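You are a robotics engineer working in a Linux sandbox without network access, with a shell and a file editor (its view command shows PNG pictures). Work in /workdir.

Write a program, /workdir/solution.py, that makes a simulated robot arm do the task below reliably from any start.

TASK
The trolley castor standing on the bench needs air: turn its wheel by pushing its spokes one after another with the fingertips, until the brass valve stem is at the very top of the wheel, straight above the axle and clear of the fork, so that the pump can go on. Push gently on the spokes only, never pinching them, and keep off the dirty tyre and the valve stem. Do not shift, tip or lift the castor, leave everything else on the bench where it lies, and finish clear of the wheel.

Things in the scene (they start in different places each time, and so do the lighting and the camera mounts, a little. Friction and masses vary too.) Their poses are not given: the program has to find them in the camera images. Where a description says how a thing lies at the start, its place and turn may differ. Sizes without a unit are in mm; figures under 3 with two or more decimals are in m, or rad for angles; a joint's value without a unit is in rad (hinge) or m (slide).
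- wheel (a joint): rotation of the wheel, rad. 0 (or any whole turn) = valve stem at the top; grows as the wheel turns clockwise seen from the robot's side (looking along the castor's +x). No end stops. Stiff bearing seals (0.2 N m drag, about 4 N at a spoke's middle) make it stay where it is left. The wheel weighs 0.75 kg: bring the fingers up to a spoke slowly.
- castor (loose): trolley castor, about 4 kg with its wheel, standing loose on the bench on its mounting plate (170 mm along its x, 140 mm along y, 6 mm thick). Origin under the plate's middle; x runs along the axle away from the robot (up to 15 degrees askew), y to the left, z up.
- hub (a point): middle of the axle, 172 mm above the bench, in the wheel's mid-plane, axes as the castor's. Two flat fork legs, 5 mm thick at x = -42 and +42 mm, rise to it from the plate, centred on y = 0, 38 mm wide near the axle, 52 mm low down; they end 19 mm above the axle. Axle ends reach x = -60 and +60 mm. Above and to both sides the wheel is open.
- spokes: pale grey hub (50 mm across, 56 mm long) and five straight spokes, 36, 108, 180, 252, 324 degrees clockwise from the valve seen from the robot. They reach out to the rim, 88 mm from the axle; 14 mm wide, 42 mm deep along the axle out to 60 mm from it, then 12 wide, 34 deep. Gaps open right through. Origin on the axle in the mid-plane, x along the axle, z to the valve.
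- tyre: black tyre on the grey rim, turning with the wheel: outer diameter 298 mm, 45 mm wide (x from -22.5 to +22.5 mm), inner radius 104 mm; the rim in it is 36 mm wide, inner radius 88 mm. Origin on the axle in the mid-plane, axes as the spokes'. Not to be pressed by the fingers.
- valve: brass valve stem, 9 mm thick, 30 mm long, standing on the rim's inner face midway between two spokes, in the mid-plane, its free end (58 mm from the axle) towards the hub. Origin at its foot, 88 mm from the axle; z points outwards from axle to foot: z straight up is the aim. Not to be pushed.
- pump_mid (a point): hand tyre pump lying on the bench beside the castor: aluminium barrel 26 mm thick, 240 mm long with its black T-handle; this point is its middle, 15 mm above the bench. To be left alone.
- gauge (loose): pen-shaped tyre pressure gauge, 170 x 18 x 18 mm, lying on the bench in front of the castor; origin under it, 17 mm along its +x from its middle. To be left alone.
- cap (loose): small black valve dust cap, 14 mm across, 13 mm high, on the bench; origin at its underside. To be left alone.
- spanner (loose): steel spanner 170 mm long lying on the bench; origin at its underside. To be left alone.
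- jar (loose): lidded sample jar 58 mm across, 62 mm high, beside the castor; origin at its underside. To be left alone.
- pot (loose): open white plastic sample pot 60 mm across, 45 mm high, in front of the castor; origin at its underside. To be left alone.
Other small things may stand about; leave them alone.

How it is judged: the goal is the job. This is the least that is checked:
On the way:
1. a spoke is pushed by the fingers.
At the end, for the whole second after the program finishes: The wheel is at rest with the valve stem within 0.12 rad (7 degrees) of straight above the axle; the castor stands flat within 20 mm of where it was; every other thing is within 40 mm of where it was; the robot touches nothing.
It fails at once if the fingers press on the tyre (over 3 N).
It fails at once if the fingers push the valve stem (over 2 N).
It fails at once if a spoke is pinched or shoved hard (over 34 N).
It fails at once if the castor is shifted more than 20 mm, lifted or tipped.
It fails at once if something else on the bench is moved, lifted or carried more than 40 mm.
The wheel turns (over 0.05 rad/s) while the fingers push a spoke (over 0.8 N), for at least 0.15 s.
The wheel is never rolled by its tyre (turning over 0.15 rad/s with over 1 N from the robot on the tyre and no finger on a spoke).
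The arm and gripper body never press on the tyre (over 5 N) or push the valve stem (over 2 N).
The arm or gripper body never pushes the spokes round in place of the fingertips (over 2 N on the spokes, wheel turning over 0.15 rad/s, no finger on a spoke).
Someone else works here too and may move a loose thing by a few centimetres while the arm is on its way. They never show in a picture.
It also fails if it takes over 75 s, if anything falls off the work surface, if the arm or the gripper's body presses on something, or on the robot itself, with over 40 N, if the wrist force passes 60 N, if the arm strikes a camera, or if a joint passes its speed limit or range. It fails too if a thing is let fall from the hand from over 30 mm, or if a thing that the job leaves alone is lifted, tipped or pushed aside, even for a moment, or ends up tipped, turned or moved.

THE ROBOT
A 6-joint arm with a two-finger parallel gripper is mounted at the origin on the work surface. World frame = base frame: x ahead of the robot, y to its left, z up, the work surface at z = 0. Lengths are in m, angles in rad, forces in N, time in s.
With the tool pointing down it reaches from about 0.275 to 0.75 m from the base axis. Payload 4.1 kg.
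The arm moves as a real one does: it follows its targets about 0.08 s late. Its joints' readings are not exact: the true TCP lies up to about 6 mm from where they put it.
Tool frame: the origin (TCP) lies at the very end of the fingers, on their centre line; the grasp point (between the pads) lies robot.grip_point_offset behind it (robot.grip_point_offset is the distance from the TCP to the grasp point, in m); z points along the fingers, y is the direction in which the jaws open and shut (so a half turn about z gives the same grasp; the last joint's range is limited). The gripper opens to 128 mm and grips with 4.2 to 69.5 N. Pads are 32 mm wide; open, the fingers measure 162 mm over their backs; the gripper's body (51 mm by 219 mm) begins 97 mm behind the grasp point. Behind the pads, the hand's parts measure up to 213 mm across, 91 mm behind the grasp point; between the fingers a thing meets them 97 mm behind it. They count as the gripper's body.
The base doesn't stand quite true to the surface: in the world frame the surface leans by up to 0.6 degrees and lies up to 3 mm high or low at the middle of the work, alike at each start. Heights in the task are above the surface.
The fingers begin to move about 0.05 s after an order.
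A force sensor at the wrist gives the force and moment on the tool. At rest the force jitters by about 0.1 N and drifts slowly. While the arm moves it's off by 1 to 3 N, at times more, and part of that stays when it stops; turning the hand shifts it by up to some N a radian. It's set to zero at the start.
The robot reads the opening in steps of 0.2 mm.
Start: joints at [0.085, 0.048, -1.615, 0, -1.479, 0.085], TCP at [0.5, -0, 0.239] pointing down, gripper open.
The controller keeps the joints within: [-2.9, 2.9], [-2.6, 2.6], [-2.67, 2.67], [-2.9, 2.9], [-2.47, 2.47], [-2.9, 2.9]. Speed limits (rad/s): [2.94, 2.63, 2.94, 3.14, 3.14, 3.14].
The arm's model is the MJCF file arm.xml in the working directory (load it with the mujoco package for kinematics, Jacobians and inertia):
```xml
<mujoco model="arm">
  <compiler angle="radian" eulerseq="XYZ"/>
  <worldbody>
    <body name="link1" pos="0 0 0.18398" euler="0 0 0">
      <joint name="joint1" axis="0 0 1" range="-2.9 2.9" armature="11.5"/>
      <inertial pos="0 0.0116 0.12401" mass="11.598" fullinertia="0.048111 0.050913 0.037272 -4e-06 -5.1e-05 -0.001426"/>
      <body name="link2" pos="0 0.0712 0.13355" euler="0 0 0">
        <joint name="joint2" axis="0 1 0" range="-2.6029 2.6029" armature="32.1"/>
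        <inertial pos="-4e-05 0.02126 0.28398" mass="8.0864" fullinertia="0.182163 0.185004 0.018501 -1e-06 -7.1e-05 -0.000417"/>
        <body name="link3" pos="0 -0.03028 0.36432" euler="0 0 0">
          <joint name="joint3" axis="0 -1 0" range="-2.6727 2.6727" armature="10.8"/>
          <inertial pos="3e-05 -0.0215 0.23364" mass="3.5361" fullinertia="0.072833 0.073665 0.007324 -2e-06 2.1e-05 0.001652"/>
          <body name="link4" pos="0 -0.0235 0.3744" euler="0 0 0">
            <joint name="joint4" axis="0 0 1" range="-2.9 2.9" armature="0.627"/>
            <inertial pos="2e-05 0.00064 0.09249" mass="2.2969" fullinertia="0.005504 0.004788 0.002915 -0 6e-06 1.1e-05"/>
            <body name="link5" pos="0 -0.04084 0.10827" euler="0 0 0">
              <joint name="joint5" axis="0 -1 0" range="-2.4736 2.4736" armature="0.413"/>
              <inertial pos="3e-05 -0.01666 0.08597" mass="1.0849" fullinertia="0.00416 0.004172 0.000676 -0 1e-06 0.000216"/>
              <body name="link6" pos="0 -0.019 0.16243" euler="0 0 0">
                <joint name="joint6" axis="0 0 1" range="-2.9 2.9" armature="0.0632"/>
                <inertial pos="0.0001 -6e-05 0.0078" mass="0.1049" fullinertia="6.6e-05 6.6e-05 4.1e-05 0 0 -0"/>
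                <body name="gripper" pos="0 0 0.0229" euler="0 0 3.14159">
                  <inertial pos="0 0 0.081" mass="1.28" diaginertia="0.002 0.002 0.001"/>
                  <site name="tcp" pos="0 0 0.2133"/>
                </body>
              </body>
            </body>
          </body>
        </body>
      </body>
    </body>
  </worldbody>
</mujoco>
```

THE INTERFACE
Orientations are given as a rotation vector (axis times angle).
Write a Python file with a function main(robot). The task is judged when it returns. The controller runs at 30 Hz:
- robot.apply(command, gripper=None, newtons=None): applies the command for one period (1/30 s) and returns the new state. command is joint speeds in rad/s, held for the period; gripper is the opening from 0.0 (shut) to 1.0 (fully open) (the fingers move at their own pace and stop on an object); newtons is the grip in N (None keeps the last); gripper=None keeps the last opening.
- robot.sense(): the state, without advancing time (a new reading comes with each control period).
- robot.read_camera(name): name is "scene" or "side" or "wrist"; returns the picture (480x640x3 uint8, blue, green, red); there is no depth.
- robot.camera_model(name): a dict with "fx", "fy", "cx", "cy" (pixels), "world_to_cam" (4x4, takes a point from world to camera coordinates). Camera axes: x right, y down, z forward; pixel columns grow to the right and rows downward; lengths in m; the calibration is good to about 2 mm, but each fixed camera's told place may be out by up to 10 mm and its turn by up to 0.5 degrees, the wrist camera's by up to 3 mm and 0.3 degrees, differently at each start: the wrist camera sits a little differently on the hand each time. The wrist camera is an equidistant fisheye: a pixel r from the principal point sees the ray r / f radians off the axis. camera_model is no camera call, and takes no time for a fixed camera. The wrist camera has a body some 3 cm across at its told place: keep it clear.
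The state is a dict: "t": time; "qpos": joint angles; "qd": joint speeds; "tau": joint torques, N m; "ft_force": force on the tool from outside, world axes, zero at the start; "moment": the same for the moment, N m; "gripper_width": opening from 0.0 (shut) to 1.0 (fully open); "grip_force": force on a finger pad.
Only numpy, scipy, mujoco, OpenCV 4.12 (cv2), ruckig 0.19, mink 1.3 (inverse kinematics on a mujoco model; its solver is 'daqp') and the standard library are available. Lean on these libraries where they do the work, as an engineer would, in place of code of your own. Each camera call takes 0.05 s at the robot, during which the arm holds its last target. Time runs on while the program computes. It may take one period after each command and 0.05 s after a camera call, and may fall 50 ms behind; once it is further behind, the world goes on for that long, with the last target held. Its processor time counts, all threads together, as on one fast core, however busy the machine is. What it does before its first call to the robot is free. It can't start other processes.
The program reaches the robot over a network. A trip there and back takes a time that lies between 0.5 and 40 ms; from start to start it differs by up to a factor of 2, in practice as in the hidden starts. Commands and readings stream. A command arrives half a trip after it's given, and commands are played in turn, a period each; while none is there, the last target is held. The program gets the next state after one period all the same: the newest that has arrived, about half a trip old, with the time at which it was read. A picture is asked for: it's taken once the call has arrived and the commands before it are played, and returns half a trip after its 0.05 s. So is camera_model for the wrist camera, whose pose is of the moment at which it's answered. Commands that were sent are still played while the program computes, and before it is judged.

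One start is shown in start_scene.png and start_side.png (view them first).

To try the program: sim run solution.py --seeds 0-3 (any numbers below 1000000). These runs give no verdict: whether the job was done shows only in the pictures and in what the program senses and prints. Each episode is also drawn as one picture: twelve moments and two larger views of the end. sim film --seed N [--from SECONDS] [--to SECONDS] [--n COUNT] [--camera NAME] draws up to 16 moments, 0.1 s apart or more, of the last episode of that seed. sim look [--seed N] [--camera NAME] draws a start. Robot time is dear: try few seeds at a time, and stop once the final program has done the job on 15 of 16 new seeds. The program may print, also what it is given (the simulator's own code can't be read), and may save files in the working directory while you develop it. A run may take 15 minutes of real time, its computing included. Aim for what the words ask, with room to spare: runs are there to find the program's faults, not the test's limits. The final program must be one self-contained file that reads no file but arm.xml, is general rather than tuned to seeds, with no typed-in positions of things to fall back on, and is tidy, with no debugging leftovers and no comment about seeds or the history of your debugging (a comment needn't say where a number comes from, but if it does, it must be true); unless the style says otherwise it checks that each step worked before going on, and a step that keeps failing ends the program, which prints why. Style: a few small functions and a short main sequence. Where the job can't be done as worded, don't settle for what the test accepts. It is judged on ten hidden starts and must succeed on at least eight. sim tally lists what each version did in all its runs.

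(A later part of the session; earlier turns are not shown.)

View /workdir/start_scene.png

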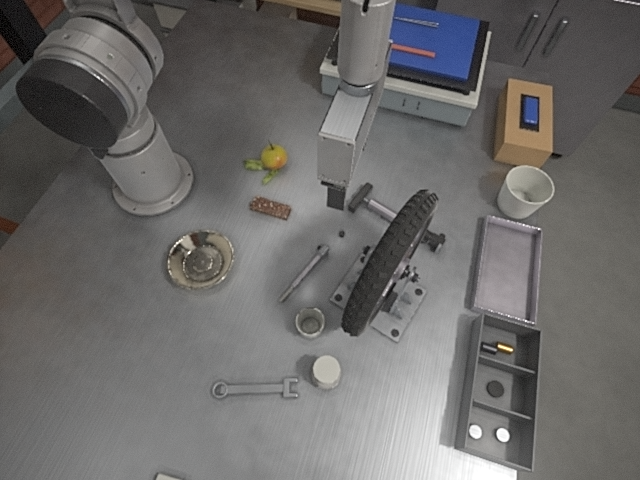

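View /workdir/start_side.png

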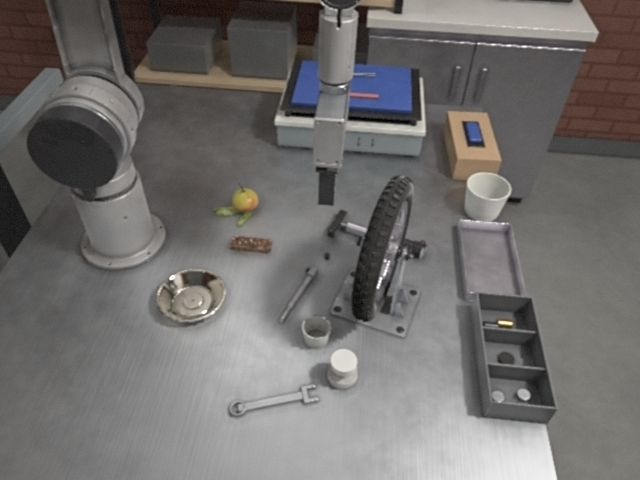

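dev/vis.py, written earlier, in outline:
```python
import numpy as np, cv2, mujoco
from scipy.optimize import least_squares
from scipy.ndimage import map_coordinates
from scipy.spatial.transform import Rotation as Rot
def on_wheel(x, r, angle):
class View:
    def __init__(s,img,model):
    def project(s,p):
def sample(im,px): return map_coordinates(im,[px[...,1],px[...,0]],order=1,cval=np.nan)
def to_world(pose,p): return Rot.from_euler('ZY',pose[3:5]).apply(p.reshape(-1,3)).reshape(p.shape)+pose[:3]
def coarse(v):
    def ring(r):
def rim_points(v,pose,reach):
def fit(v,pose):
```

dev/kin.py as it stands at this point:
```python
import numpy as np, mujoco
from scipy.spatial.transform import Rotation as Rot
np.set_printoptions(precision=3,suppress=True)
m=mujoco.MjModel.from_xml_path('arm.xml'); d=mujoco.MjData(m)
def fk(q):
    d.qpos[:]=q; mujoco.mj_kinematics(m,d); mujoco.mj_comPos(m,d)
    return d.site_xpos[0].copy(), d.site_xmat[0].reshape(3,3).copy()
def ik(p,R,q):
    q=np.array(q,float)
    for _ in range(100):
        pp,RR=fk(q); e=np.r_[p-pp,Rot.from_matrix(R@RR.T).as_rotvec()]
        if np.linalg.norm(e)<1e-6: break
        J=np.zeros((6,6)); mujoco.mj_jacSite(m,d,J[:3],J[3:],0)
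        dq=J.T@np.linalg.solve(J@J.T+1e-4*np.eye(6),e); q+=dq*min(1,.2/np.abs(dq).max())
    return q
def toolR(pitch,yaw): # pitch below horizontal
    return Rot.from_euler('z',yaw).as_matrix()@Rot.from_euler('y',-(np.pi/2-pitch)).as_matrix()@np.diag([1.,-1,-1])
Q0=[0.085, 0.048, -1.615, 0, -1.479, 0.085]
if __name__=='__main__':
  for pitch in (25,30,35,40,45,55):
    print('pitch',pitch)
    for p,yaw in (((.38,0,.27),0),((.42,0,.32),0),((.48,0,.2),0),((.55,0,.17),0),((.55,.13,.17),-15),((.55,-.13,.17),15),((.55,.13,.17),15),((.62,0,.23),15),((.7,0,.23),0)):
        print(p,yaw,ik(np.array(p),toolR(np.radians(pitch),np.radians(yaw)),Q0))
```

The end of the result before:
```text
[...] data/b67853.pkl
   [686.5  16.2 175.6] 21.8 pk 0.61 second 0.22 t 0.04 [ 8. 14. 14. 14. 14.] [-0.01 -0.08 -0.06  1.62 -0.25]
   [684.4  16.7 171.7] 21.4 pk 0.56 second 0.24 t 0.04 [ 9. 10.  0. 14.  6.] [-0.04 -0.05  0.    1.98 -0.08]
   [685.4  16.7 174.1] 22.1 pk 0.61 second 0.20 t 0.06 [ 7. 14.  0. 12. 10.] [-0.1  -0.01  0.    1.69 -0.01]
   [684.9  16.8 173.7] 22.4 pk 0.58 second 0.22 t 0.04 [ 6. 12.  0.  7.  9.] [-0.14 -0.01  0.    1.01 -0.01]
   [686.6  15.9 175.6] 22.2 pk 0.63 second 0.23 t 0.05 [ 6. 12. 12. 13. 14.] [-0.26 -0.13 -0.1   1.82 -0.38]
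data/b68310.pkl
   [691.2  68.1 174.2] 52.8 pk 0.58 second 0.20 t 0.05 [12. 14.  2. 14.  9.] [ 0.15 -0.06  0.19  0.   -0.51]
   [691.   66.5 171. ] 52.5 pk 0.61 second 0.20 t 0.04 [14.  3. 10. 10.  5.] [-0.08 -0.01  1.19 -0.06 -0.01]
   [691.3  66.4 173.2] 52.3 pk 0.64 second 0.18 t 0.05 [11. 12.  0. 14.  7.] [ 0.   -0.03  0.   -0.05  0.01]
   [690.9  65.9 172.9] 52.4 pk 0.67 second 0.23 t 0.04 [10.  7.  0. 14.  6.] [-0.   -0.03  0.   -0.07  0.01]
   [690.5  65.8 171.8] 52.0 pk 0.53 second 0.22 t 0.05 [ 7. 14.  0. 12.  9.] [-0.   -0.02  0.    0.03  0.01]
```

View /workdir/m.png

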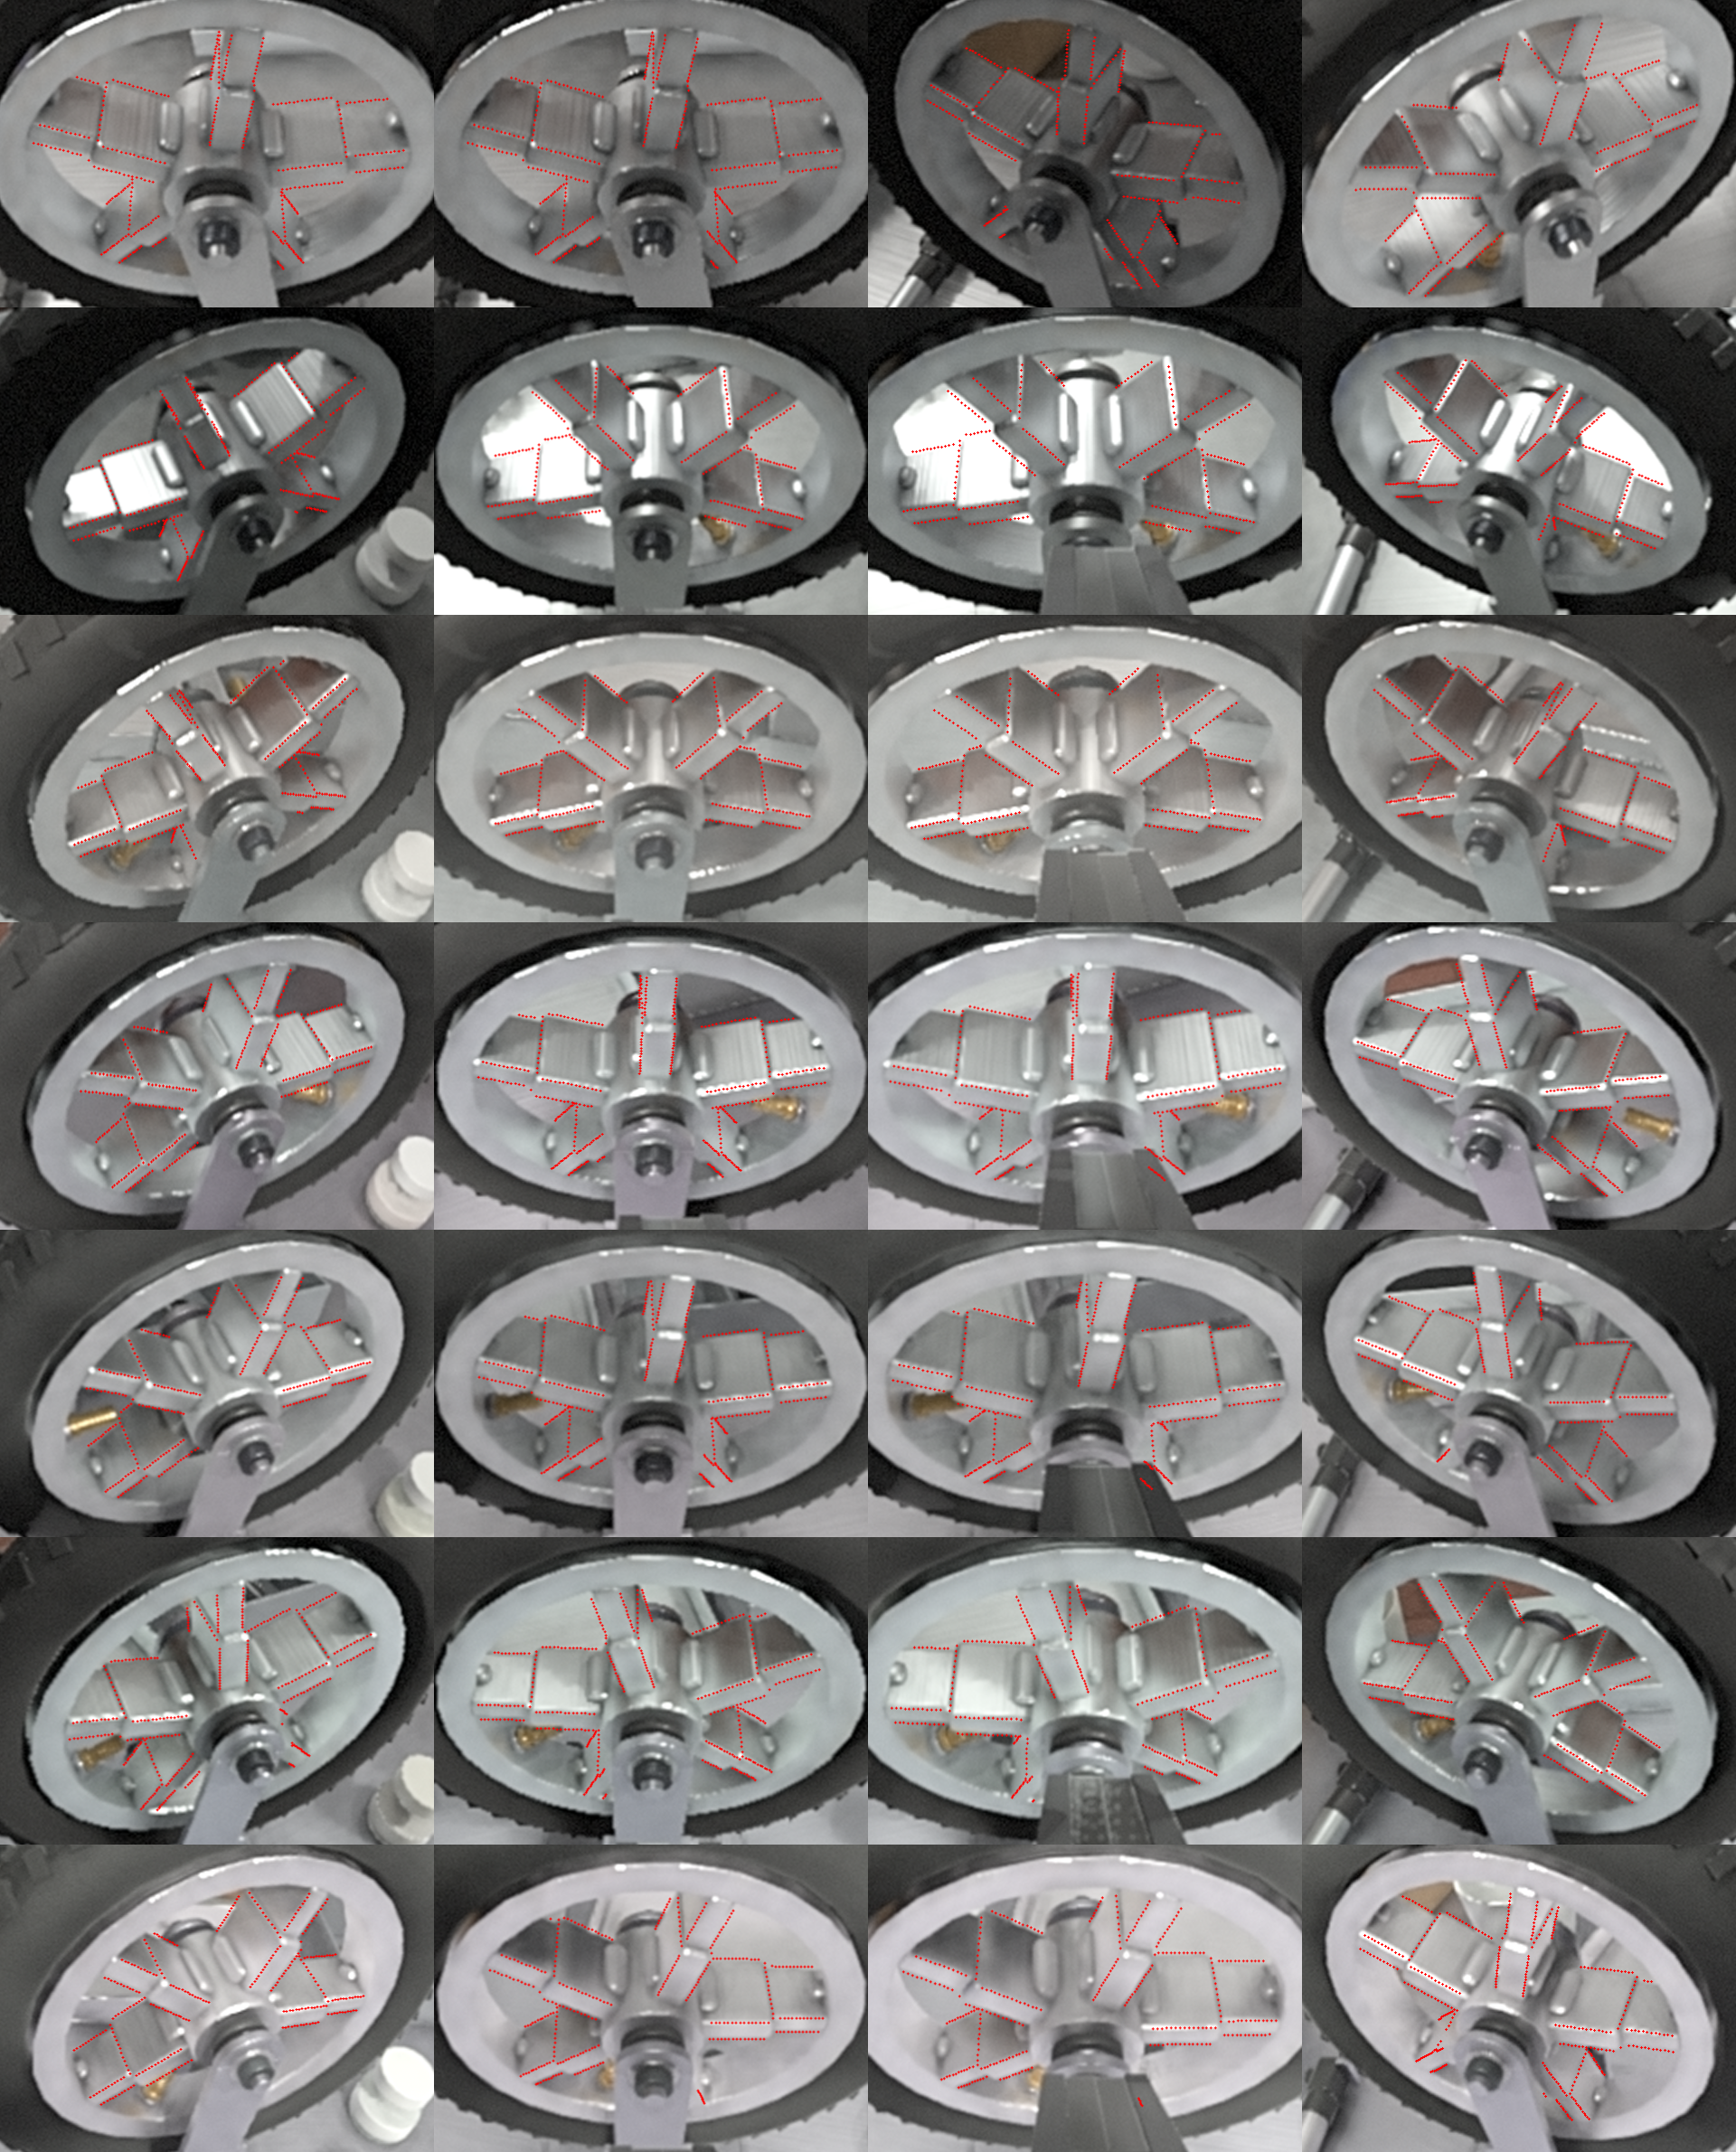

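```bash
cd /workdir; cat > dev/geo.py <<'E'
import sys; sys.path.insert(0,'dev')
from vis import *; from kin import toolR
from scipy.optimize import brentq
GAP=2*np.pi/5; SECTIONS=((.025,.060,.007,.021),(.060,.088,.006,.017))
g=[]
def box(n,a,r0,r1,hw,hd): g.append(f'<geom name="{n}" type="box" size="{hd} {hw} {(r1-r0)/2}" pos="{" ".join(map(str,on_wheel(0,(r0+r1)/2,a)))}" euler="{a} 0 0"/>')
for k,a in (('f',GAP/2),('b',-GAP/2)):
    for i,s in enumerate(SECTIONS): box(f'{k}{i}',a,*s)
for i in range(40): box(f'r{i}',i*np.pi/20,.088,.104,.008,.018); box(f't{i}',i*np.pi/20,.104,.149,.012,.0225)
m=mujoco.MjModel.from_xml_string(f'''<mujoco><compiler angle="radian"/><worldbody>
<geom name="h" type="cylinder" size=".025 .028" zaxis="1 0 0"/><geom name="k0" type="cylinder" size=".016 .06" zaxis="1 0 0"/>
<geom name="k1" type="box" size=".0025 .021 .09" pos="-.042 0 -.071"/><body mocap="true"><geom name="F" type="box" size=".016 .016 .05" pos="0 0 -.05"/></body>
<body><joint axis="1 0 0"/>{"".join(g)}</body></worldbody></mujoco>'''); d=mujoco.MjData(m)
def dist(pre,w,th,rho,e,pitch,ft=None):
    R=toolR(pitch,0); d.qpos[0]=w; d.mocap_pos[0]=on_wheel(e,rho,th)-.016*R[:,0]; d.mocap_quat[0]=Rot.from_matrix(R).as_quat(scalar_first=True); mujoco.mj_kinematics(m,d)
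    return min(mujoco.mj_geomDistance(m,d,m.geom('F').id,i,.1,None) for i in range(m.ngeom) if m.geom(i).name.startswith(pre))*1000
for pitch,e,rho in ((45,-.005,.06),(45,-.003,.06),(45,-.005,.057),(40,-.005,.06)):
    print(pitch,e,rho); P=np.radians(pitch)
    for t in range(-90,100,15):
        th=np.radians(t); D=lambda p,w=th,ee=e:dist(p,w,th,rho,ee,P)
        lead=lambda ee:np.degrees(brentq(lambda x:D('f',th-x,ee),0,.55)) 
        print(t,'rim %.0f tyre %.0f hub %.0f fork %.0f  fwd %.1f back %.1f'%(D('r'),D('t'),D('h'),D('k'),D('f'),D('b')),'lead %.1f %.1f %.1f'%(lead(e-.004),lead(e),lead(e+.004)))
E
python3 dev/geo.py
python3 -c "
import pickle,glob,cv2,numpy as np,sys
sys.path.insert(0,'dev')
from vis import *; import kin
ims=[]
for f in sorted(glob.glob('data/b*.pkl')):
    x=pickle.load(open(f,'rb'))[4]; v=View(*x['wrist']); p,R=kin.fk(x['s']['qpos'])
    im=cv2.resize(v.img,None,fx=5,fy=5,interpolation=cv2.INTER_CUBIC)
    for y in (-.016,0,.016):
      for z in (0,-.023):
        u=v.project(p+R@[.016,y,z]); cv2.circle(im,tuple((u*5+2).astype(int)),3,(0,0,255),-1)
    ims.append(im[1220:1620,1450:2000])
cv2.imwrite('m.png',np.vstack([np.hstack(ims[:3]),np.hstack(ims[3:])]))"
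```

View /workdir/m.png

```text
45 -0.005 0.06
-90 rim 11 tyre 0 hub 19 fork 23  fwd 4.6 back 0.0 lead 11.9 7.4 3.2
-75 rim 8 tyre 0 hub 17 fork 21  fwd 4.9 back 0.0 lead 9.7 6.4 3.4
-60 rim 7 tyre 0 hub 12 fork 15  fwd 6.6 back 0.0 lead 9.3 7.1 5.9
-45 rim 0 tyre 0 hub 8 fork 10  fwd 10.1 back 7.2 lead 10.3 10.3 10.0
-30 rim 7 tyre 0 hub 8 fork 16  fwd 10.6 back 5.3 lead 12.7 12.7 12.7
-15 rim 8 tyre 16 hub 10 fork 19  fwd 7.2 back 4.6 lead 11.7 10.8 9.7
0 rim 0 tyre 0 hub 12 fork 21  fwd 5.1 back 5.1 lead 9.6 7.4 4.8
15 rim 0 tyre 16 hub 10 fork 19  fwd 4.6 back 7.2 lead 9.3 6.4 3.1
30 rim 0 tyre 0 hub 8 fork 16  fwd 5.3 back 10.6 lead 10.8 7.1 3.6
45 rim 0 tyre 16 hub 8 fork 10  fwd 7.2 back 10.1 lead 14.6 10.3 6.1
60 rim 0 tyre 18 hub 12 fork 15  fwd 0.0 back 6.6 lead 16.7 0.0 8.9
75 rim 0 tyre 0 hub 17 fork 21  fwd 0.0 back 4.9 lead 14.2 0.0 5.4
90 rim 11 tyre 25 hub 19 fork 23  fwd 0.0 back 4.6 lead 11.9 0.0 3.2
45 -0.003 0.06
-90 rim 0 tyre 25 hub 19 fork 23  fwd 0.0 back 3.3 lead 9.6 0.0 1.3
-75 rim 0 tyre 20 hub 17 fork 21  fwd 0.0 back 0.0 lead 8.0 0.0 0.0
-60 rim 6 tyre 0 hub 12 fork 15  fwd 5.9 back 6.2 lead 8.2 6.1 5.9
-45 rim 0 tyre 0 hub 8 fork 12  fwd 10.1 back 5.7 lead 10.3 10.3 0.0
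-30 rim 0 tyre 14 hub 8 fork 17  fwd 0.0 back 3.9 lead 12.7 0.0 12.5
-15 rim 6 tyre 0 hub 10 fork 19  fwd 6.5 back 3.3 lead 11.1 10.2 0.0
0 rim 0 tyre 0 hub 12 fork 21  fwd 4.1 back 4.1 lead 0.0 6.1 3.4
15 rim 6 tyre 0 hub 10 fork 19  fwd 3.3 back 6.5 lead 7.9 4.8 1.3
30 rim 5 tyre 14 hub 8 fork 17  fwd 3.9 back 0.0 lead 8.8 5.4 1.8
45 rim 0 tyre 15 hub 8 fork 12  fwd 5.7 back 10.1 lead 12.4 8.2 0.0
60 rim 6 tyre 17 hub 12 fork 15  fwd 6.2 back 5.9 lead 14.7 10.8 7.0
75 rim 7 tyre 0 hub 17 fork 21  fwd 0.0 back 0.0 lead 11.8 0.0 2.6
90 rim 10 tyre 0 hub 19 fork 23  fwd 3.3 back 0.0 lead 9.6 5.3 1.3
45 -0.005 0.057
-90 rim 0 tyre 0 hub 16 fork 20  fwd 3.2 back 3.2 lead 0.0 5.5 1.2
-75 rim 11 tyre 24 hub 14 fork 18  fwd 0.0 back 0.0 lead 8.1 0.0 1.6
-60 rim 0 tyre 21 hub 9 fork 12  fwd 5.0 back 0.0 lead 0.0 5.6 3.7
-45 rim 9 tyre 0 hub 5 fork 8  fwd 8.1 back 5.8 lead 9.0 8.1 6.1
-30 rim 9 tyre 0 hub 5 fork 14  fwd 8.9 back 4.0 lead 11.3 11.3 9.5
-15 rim 0 tyre 19 hub 7 fork 16  fwd 5.5 back 3.2 lead 10.0 8.4 7.5
0 rim 12 tyre 0 hub 9 fork 18  fwd 3.6 back 3.6 lead 8.0 5.5 0.0
15 rim 0 tyre 0 hub 7 fork 16  fwd 3.2 back 5.5 lead 7.9 4.7 1.1
30 rim 9 tyre 18 hub 5 fork 14  fwd 4.0 back 8.9 lead 9.1 5.6 1.9
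45 rim 0 tyre 19 hub 5 fork 8  fwd 5.8 back 8.1 lead 12.3 8.1 4.1
60 rim 0 tyre 21 hub 9 fork 12  fwd 0.0 back 5.0 lead 15.2 0.0 0.0
75 rim 0 tyre 24 hub 14 fork 18  fwd 0.0 back 0.0 lead 0.0 0.0 3.1
90 rim 14 tyre 0 hub 16 fork 20  fwd 3.2 back 3.2 lead 10.3 5.5 0.0
40 -0.005 0.06
-90 rim 10 tyre 24 hub 19 fork 23  fwd 6.6 back 0.0 lead 14.2 10.3 6.6
-75 rim 9 tyre 23 hub 17 fork 21  fwd 6.5 back 3.2 lead 5.7 8.5 5.8
-60 rim 0 tyre 0 hub 11 fork 15  fwd 7.8 back 0.0 lead 0.0 8.5 6.7
-45 rim 8 tyre 0 hub 7 fork 10  fwd 10.3 back 4.5 lead 10.9 10.3 10.3
-30 rim 9 tyre 0 hub 6 fork 15  fwd 10.3 back 2.9 lead 12.7 12.7 12.7
-15 rim 0 tyre 0 hub 8 fork 17  fwd 6.0 back 2.5 lead 11.2 9.5 0.0
0 rim 0 tyre 21 hub 10 fork 19  fwd 3.4 back 3.4 lead 8.1 5.5 1.9
Traceback (most recent call last):
  File "/workdir/dev/geo.py", line 22, in <module>
    print(t,'rim %.0f tyre %.0f hub %.0f fork %.0f  fwd %.1f back %.1f'%(D('r'),D('t'),D('h'),D('k'),D('f'),D('b')),'lead %.1f %.1f %.1f'%(lead(e-.004),lead(e),lead(e+.004)))
                                                                                                                                                                ~~~~^^^^^^^^
  File "/workdir/dev/geo.py", line 21, in <lambda>
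    lead=lambda ee:np.degrees(brentq(lambda x:D('f',th-x,ee),0,.55))
                              ~~~~~~^^^^^^^^^^^^^^^^^^^^^^^^^^^^^^^
ValueError: f(a) and f(b) must have different signs
```

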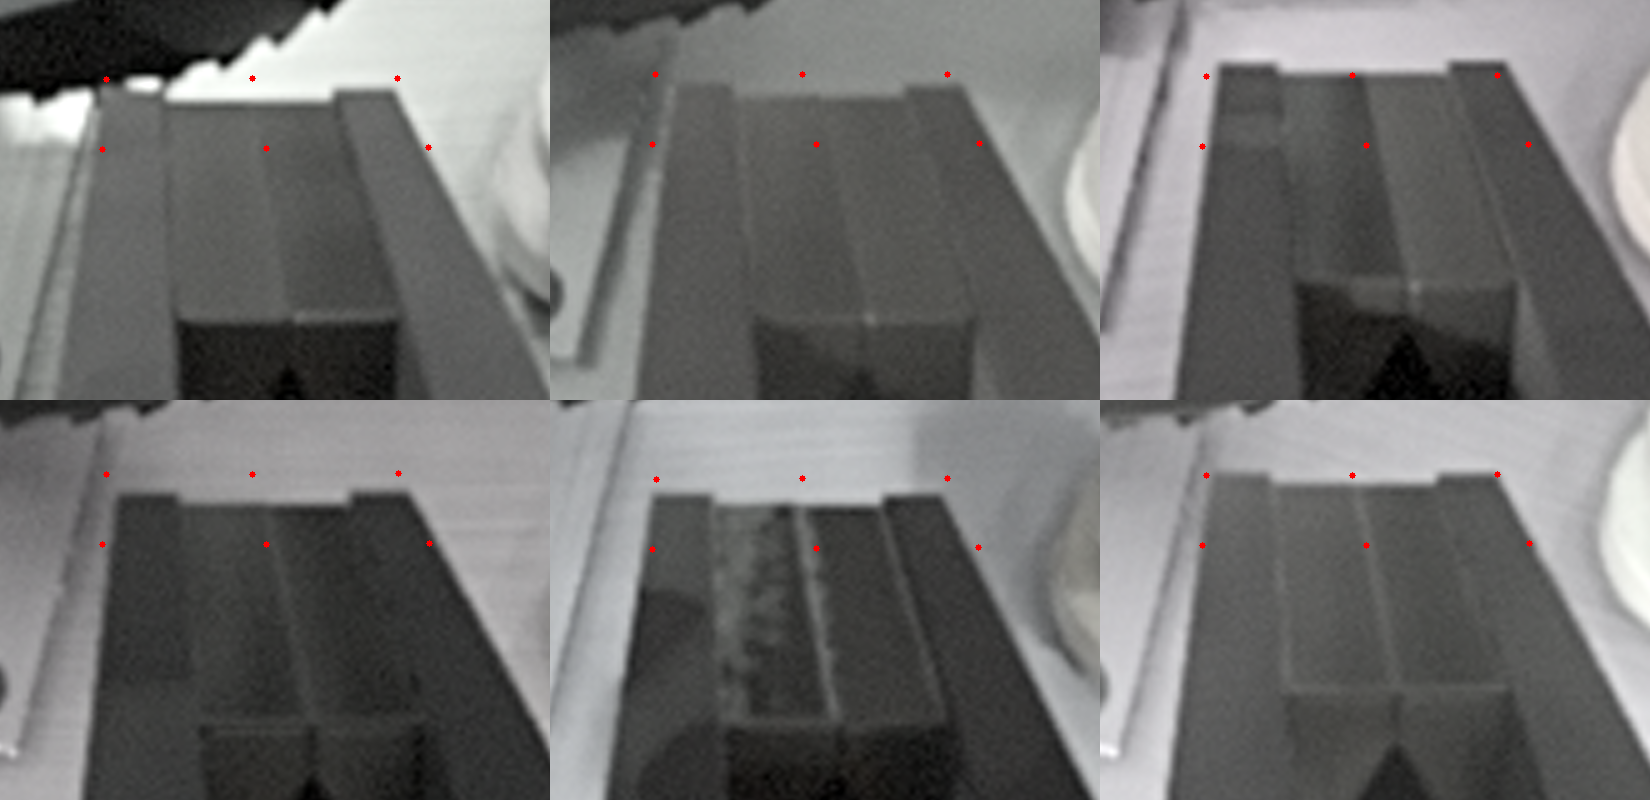

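```bash
cd /workdir; cat > dev/geo2.py <<'E'
import sys; sys.path.insert(0,'dev')
import numpy as np; from kin import *; from vis import on_wheel,to_world
from scipy.optimize import brentq
P=np.radians(50); R=toolR(P,0); E=-.007
g=np.stack(np.meshgrid(np.linspace(-.032,0,33),np.linspace(-.016,.016,17),np.linspace(-.07,0,71)),-1).reshape(-1,3)@R.T
def rho(th):
    c=np.array([.016,(.018+E)*np.tan(P)]); k=c@np.abs([np.sin(th),np.cos(th)]); return np.sqrt(.078**2-c@c+k*k)-k
def sd(p,lo,hi): return np.linalg.norm(np.maximum(np.maximum(lo-p,p-hi),0),axis=1).min()*1000
def spoke(p,a):
    q=Rot.from_euler('x',-a).apply(p); return min(sd(q,np.array([-hd,-hw,r0]),np.array([hd,hw,r1])) for r0,r1,hw,hd in ((.025,.060,.007,.021),(.060,.088,.006,.017)))
for t in range(-45,100,15):
    th=np.radians(t); p=g+on_wheel(E,rho(th),th); xr=np.c_[p[:,0],np.hypot(p[:,1],p[:,2])]
    s=brentq(lambda a:spoke(p,a)-.05,th+.2,th+1.)
    print(t,'rho %.0f rim %.0f tyre %.0f hub %.0f fork %.0f fwd %.1f back %.1f lead %.3f'%(rho(th)*1e3,sd(xr,np.array([-.018,.088]),1),sd(xr,np.array([-.0225,.104]),1),sd(xr,np.array([-.028,0]),np.array([1,.025])),sd(p,np.array([-.06,-.019,-1]),np.array([0,.019,.019])),spoke(p,th+.628),spoke(p,th-.628),th+.628-s))
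for x in (.51,.53,.55,.72):
    q3=[];q5=[];q6=[]
    for y in np.linspace(-.15,.15,7):
      for yaw in np.radians([-24,-12,0,12,24]):
        pose=np.array([x,y,.172,yaw,0]); r=[]
        for p,dy in ((on_wheel(-.085,.06,1.26)-.016*R[:,0],0),(on_wheel(-.085,.06,-1.26)-.016*R[:,0],0),(on_wheel(E,.06,1.45)-.016*R[:,0],0),([-.13,.13,.06],-.2),([-.13,-.13,.06],.2),([-.13,0,.08],0)):
            r.append(ik(to_world(pose,np.array(p)),toolR(P,yaw+dy),Q0))
        r=np.array(r); q3.append(r[:,2]); q5.append(r[:,4]); q6.append(r[:,5])
    print(x,np.min(q3,0),np.max(q5,0),np.abs(q6).max(0))
E
python3 dev/geo2.py
```

```text
-45 rho 57 rim 8 tyre 16 hub 8 fork 6 fwd 8.3 back 9.7 lead 0.145
-30 rho 58 rim 7 tyre 15 hub 8 fork 11 fwd 10.1 back 8.0 lead 0.207
-15 rho 60 rim 7 tyre 14 hub 13 fork 19 fwd 8.9 back 7.7 lead 0.206
0 rho 63 rim 7 tyre 13 hub 18 fork 24 fwd 9.2 back 9.2 lead 0.197
15 rho 60 rim 7 tyre 14 hub 13 fork 19 fwd 7.7 back 8.9 lead 0.169
30 rho 58 rim 7 tyre 15 hub 8 fork 11 fwd 8.0 back 10.1 lead 0.174
45 rho 57 rim 8 tyre 16 hub 8 fork 6 fwd 9.7 back 8.3 lead 0.229
60 rho 58 rim 8 tyre 18 hub 10 fork 15 fwd 10.3 back 4.8 lead 0.276
75 rho 59 rim 9 tyre 21 hub 16 fork 22 fwd 8.5 back 3.6 lead 0.281
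90 rho 61 rim 10 tyre 24 hub 20 fork 26 fwd 8.2 back 4.2 lead 0.223
0.51 [-2.735 -2.711 -2.596 -2.69  -2.713 -2.603] [-0.814 -0.831 -0.568 -1.189 -1.105 -1.055] [1.782 1.864 1.64  1.967 1.784 1.78 ]
0.53 [-2.695 -2.67  -2.551 -2.661 -2.686 -2.572] [-0.747 -0.762 -0.533 -1.11  -1.033 -0.995] [1.751 1.836 1.62  1.94  1.757 1.747]
0.55 [-2.654 -2.628 -2.505 -2.63  -2.657 -2.54 ] [-0.689 -0.703 -0.504 -1.03  -0.968 -0.939] [1.724 1.81  1.602 1.913 1.731 1.715]
0.72 [-2.26  -2.226 -2.075 -2.286 -2.333 -2.197] [-0.46  -0.459 -0.417 -0.644 -0.643 -0.651] [1.54  1.594 1.443 1.689 1.514 1.497]
```

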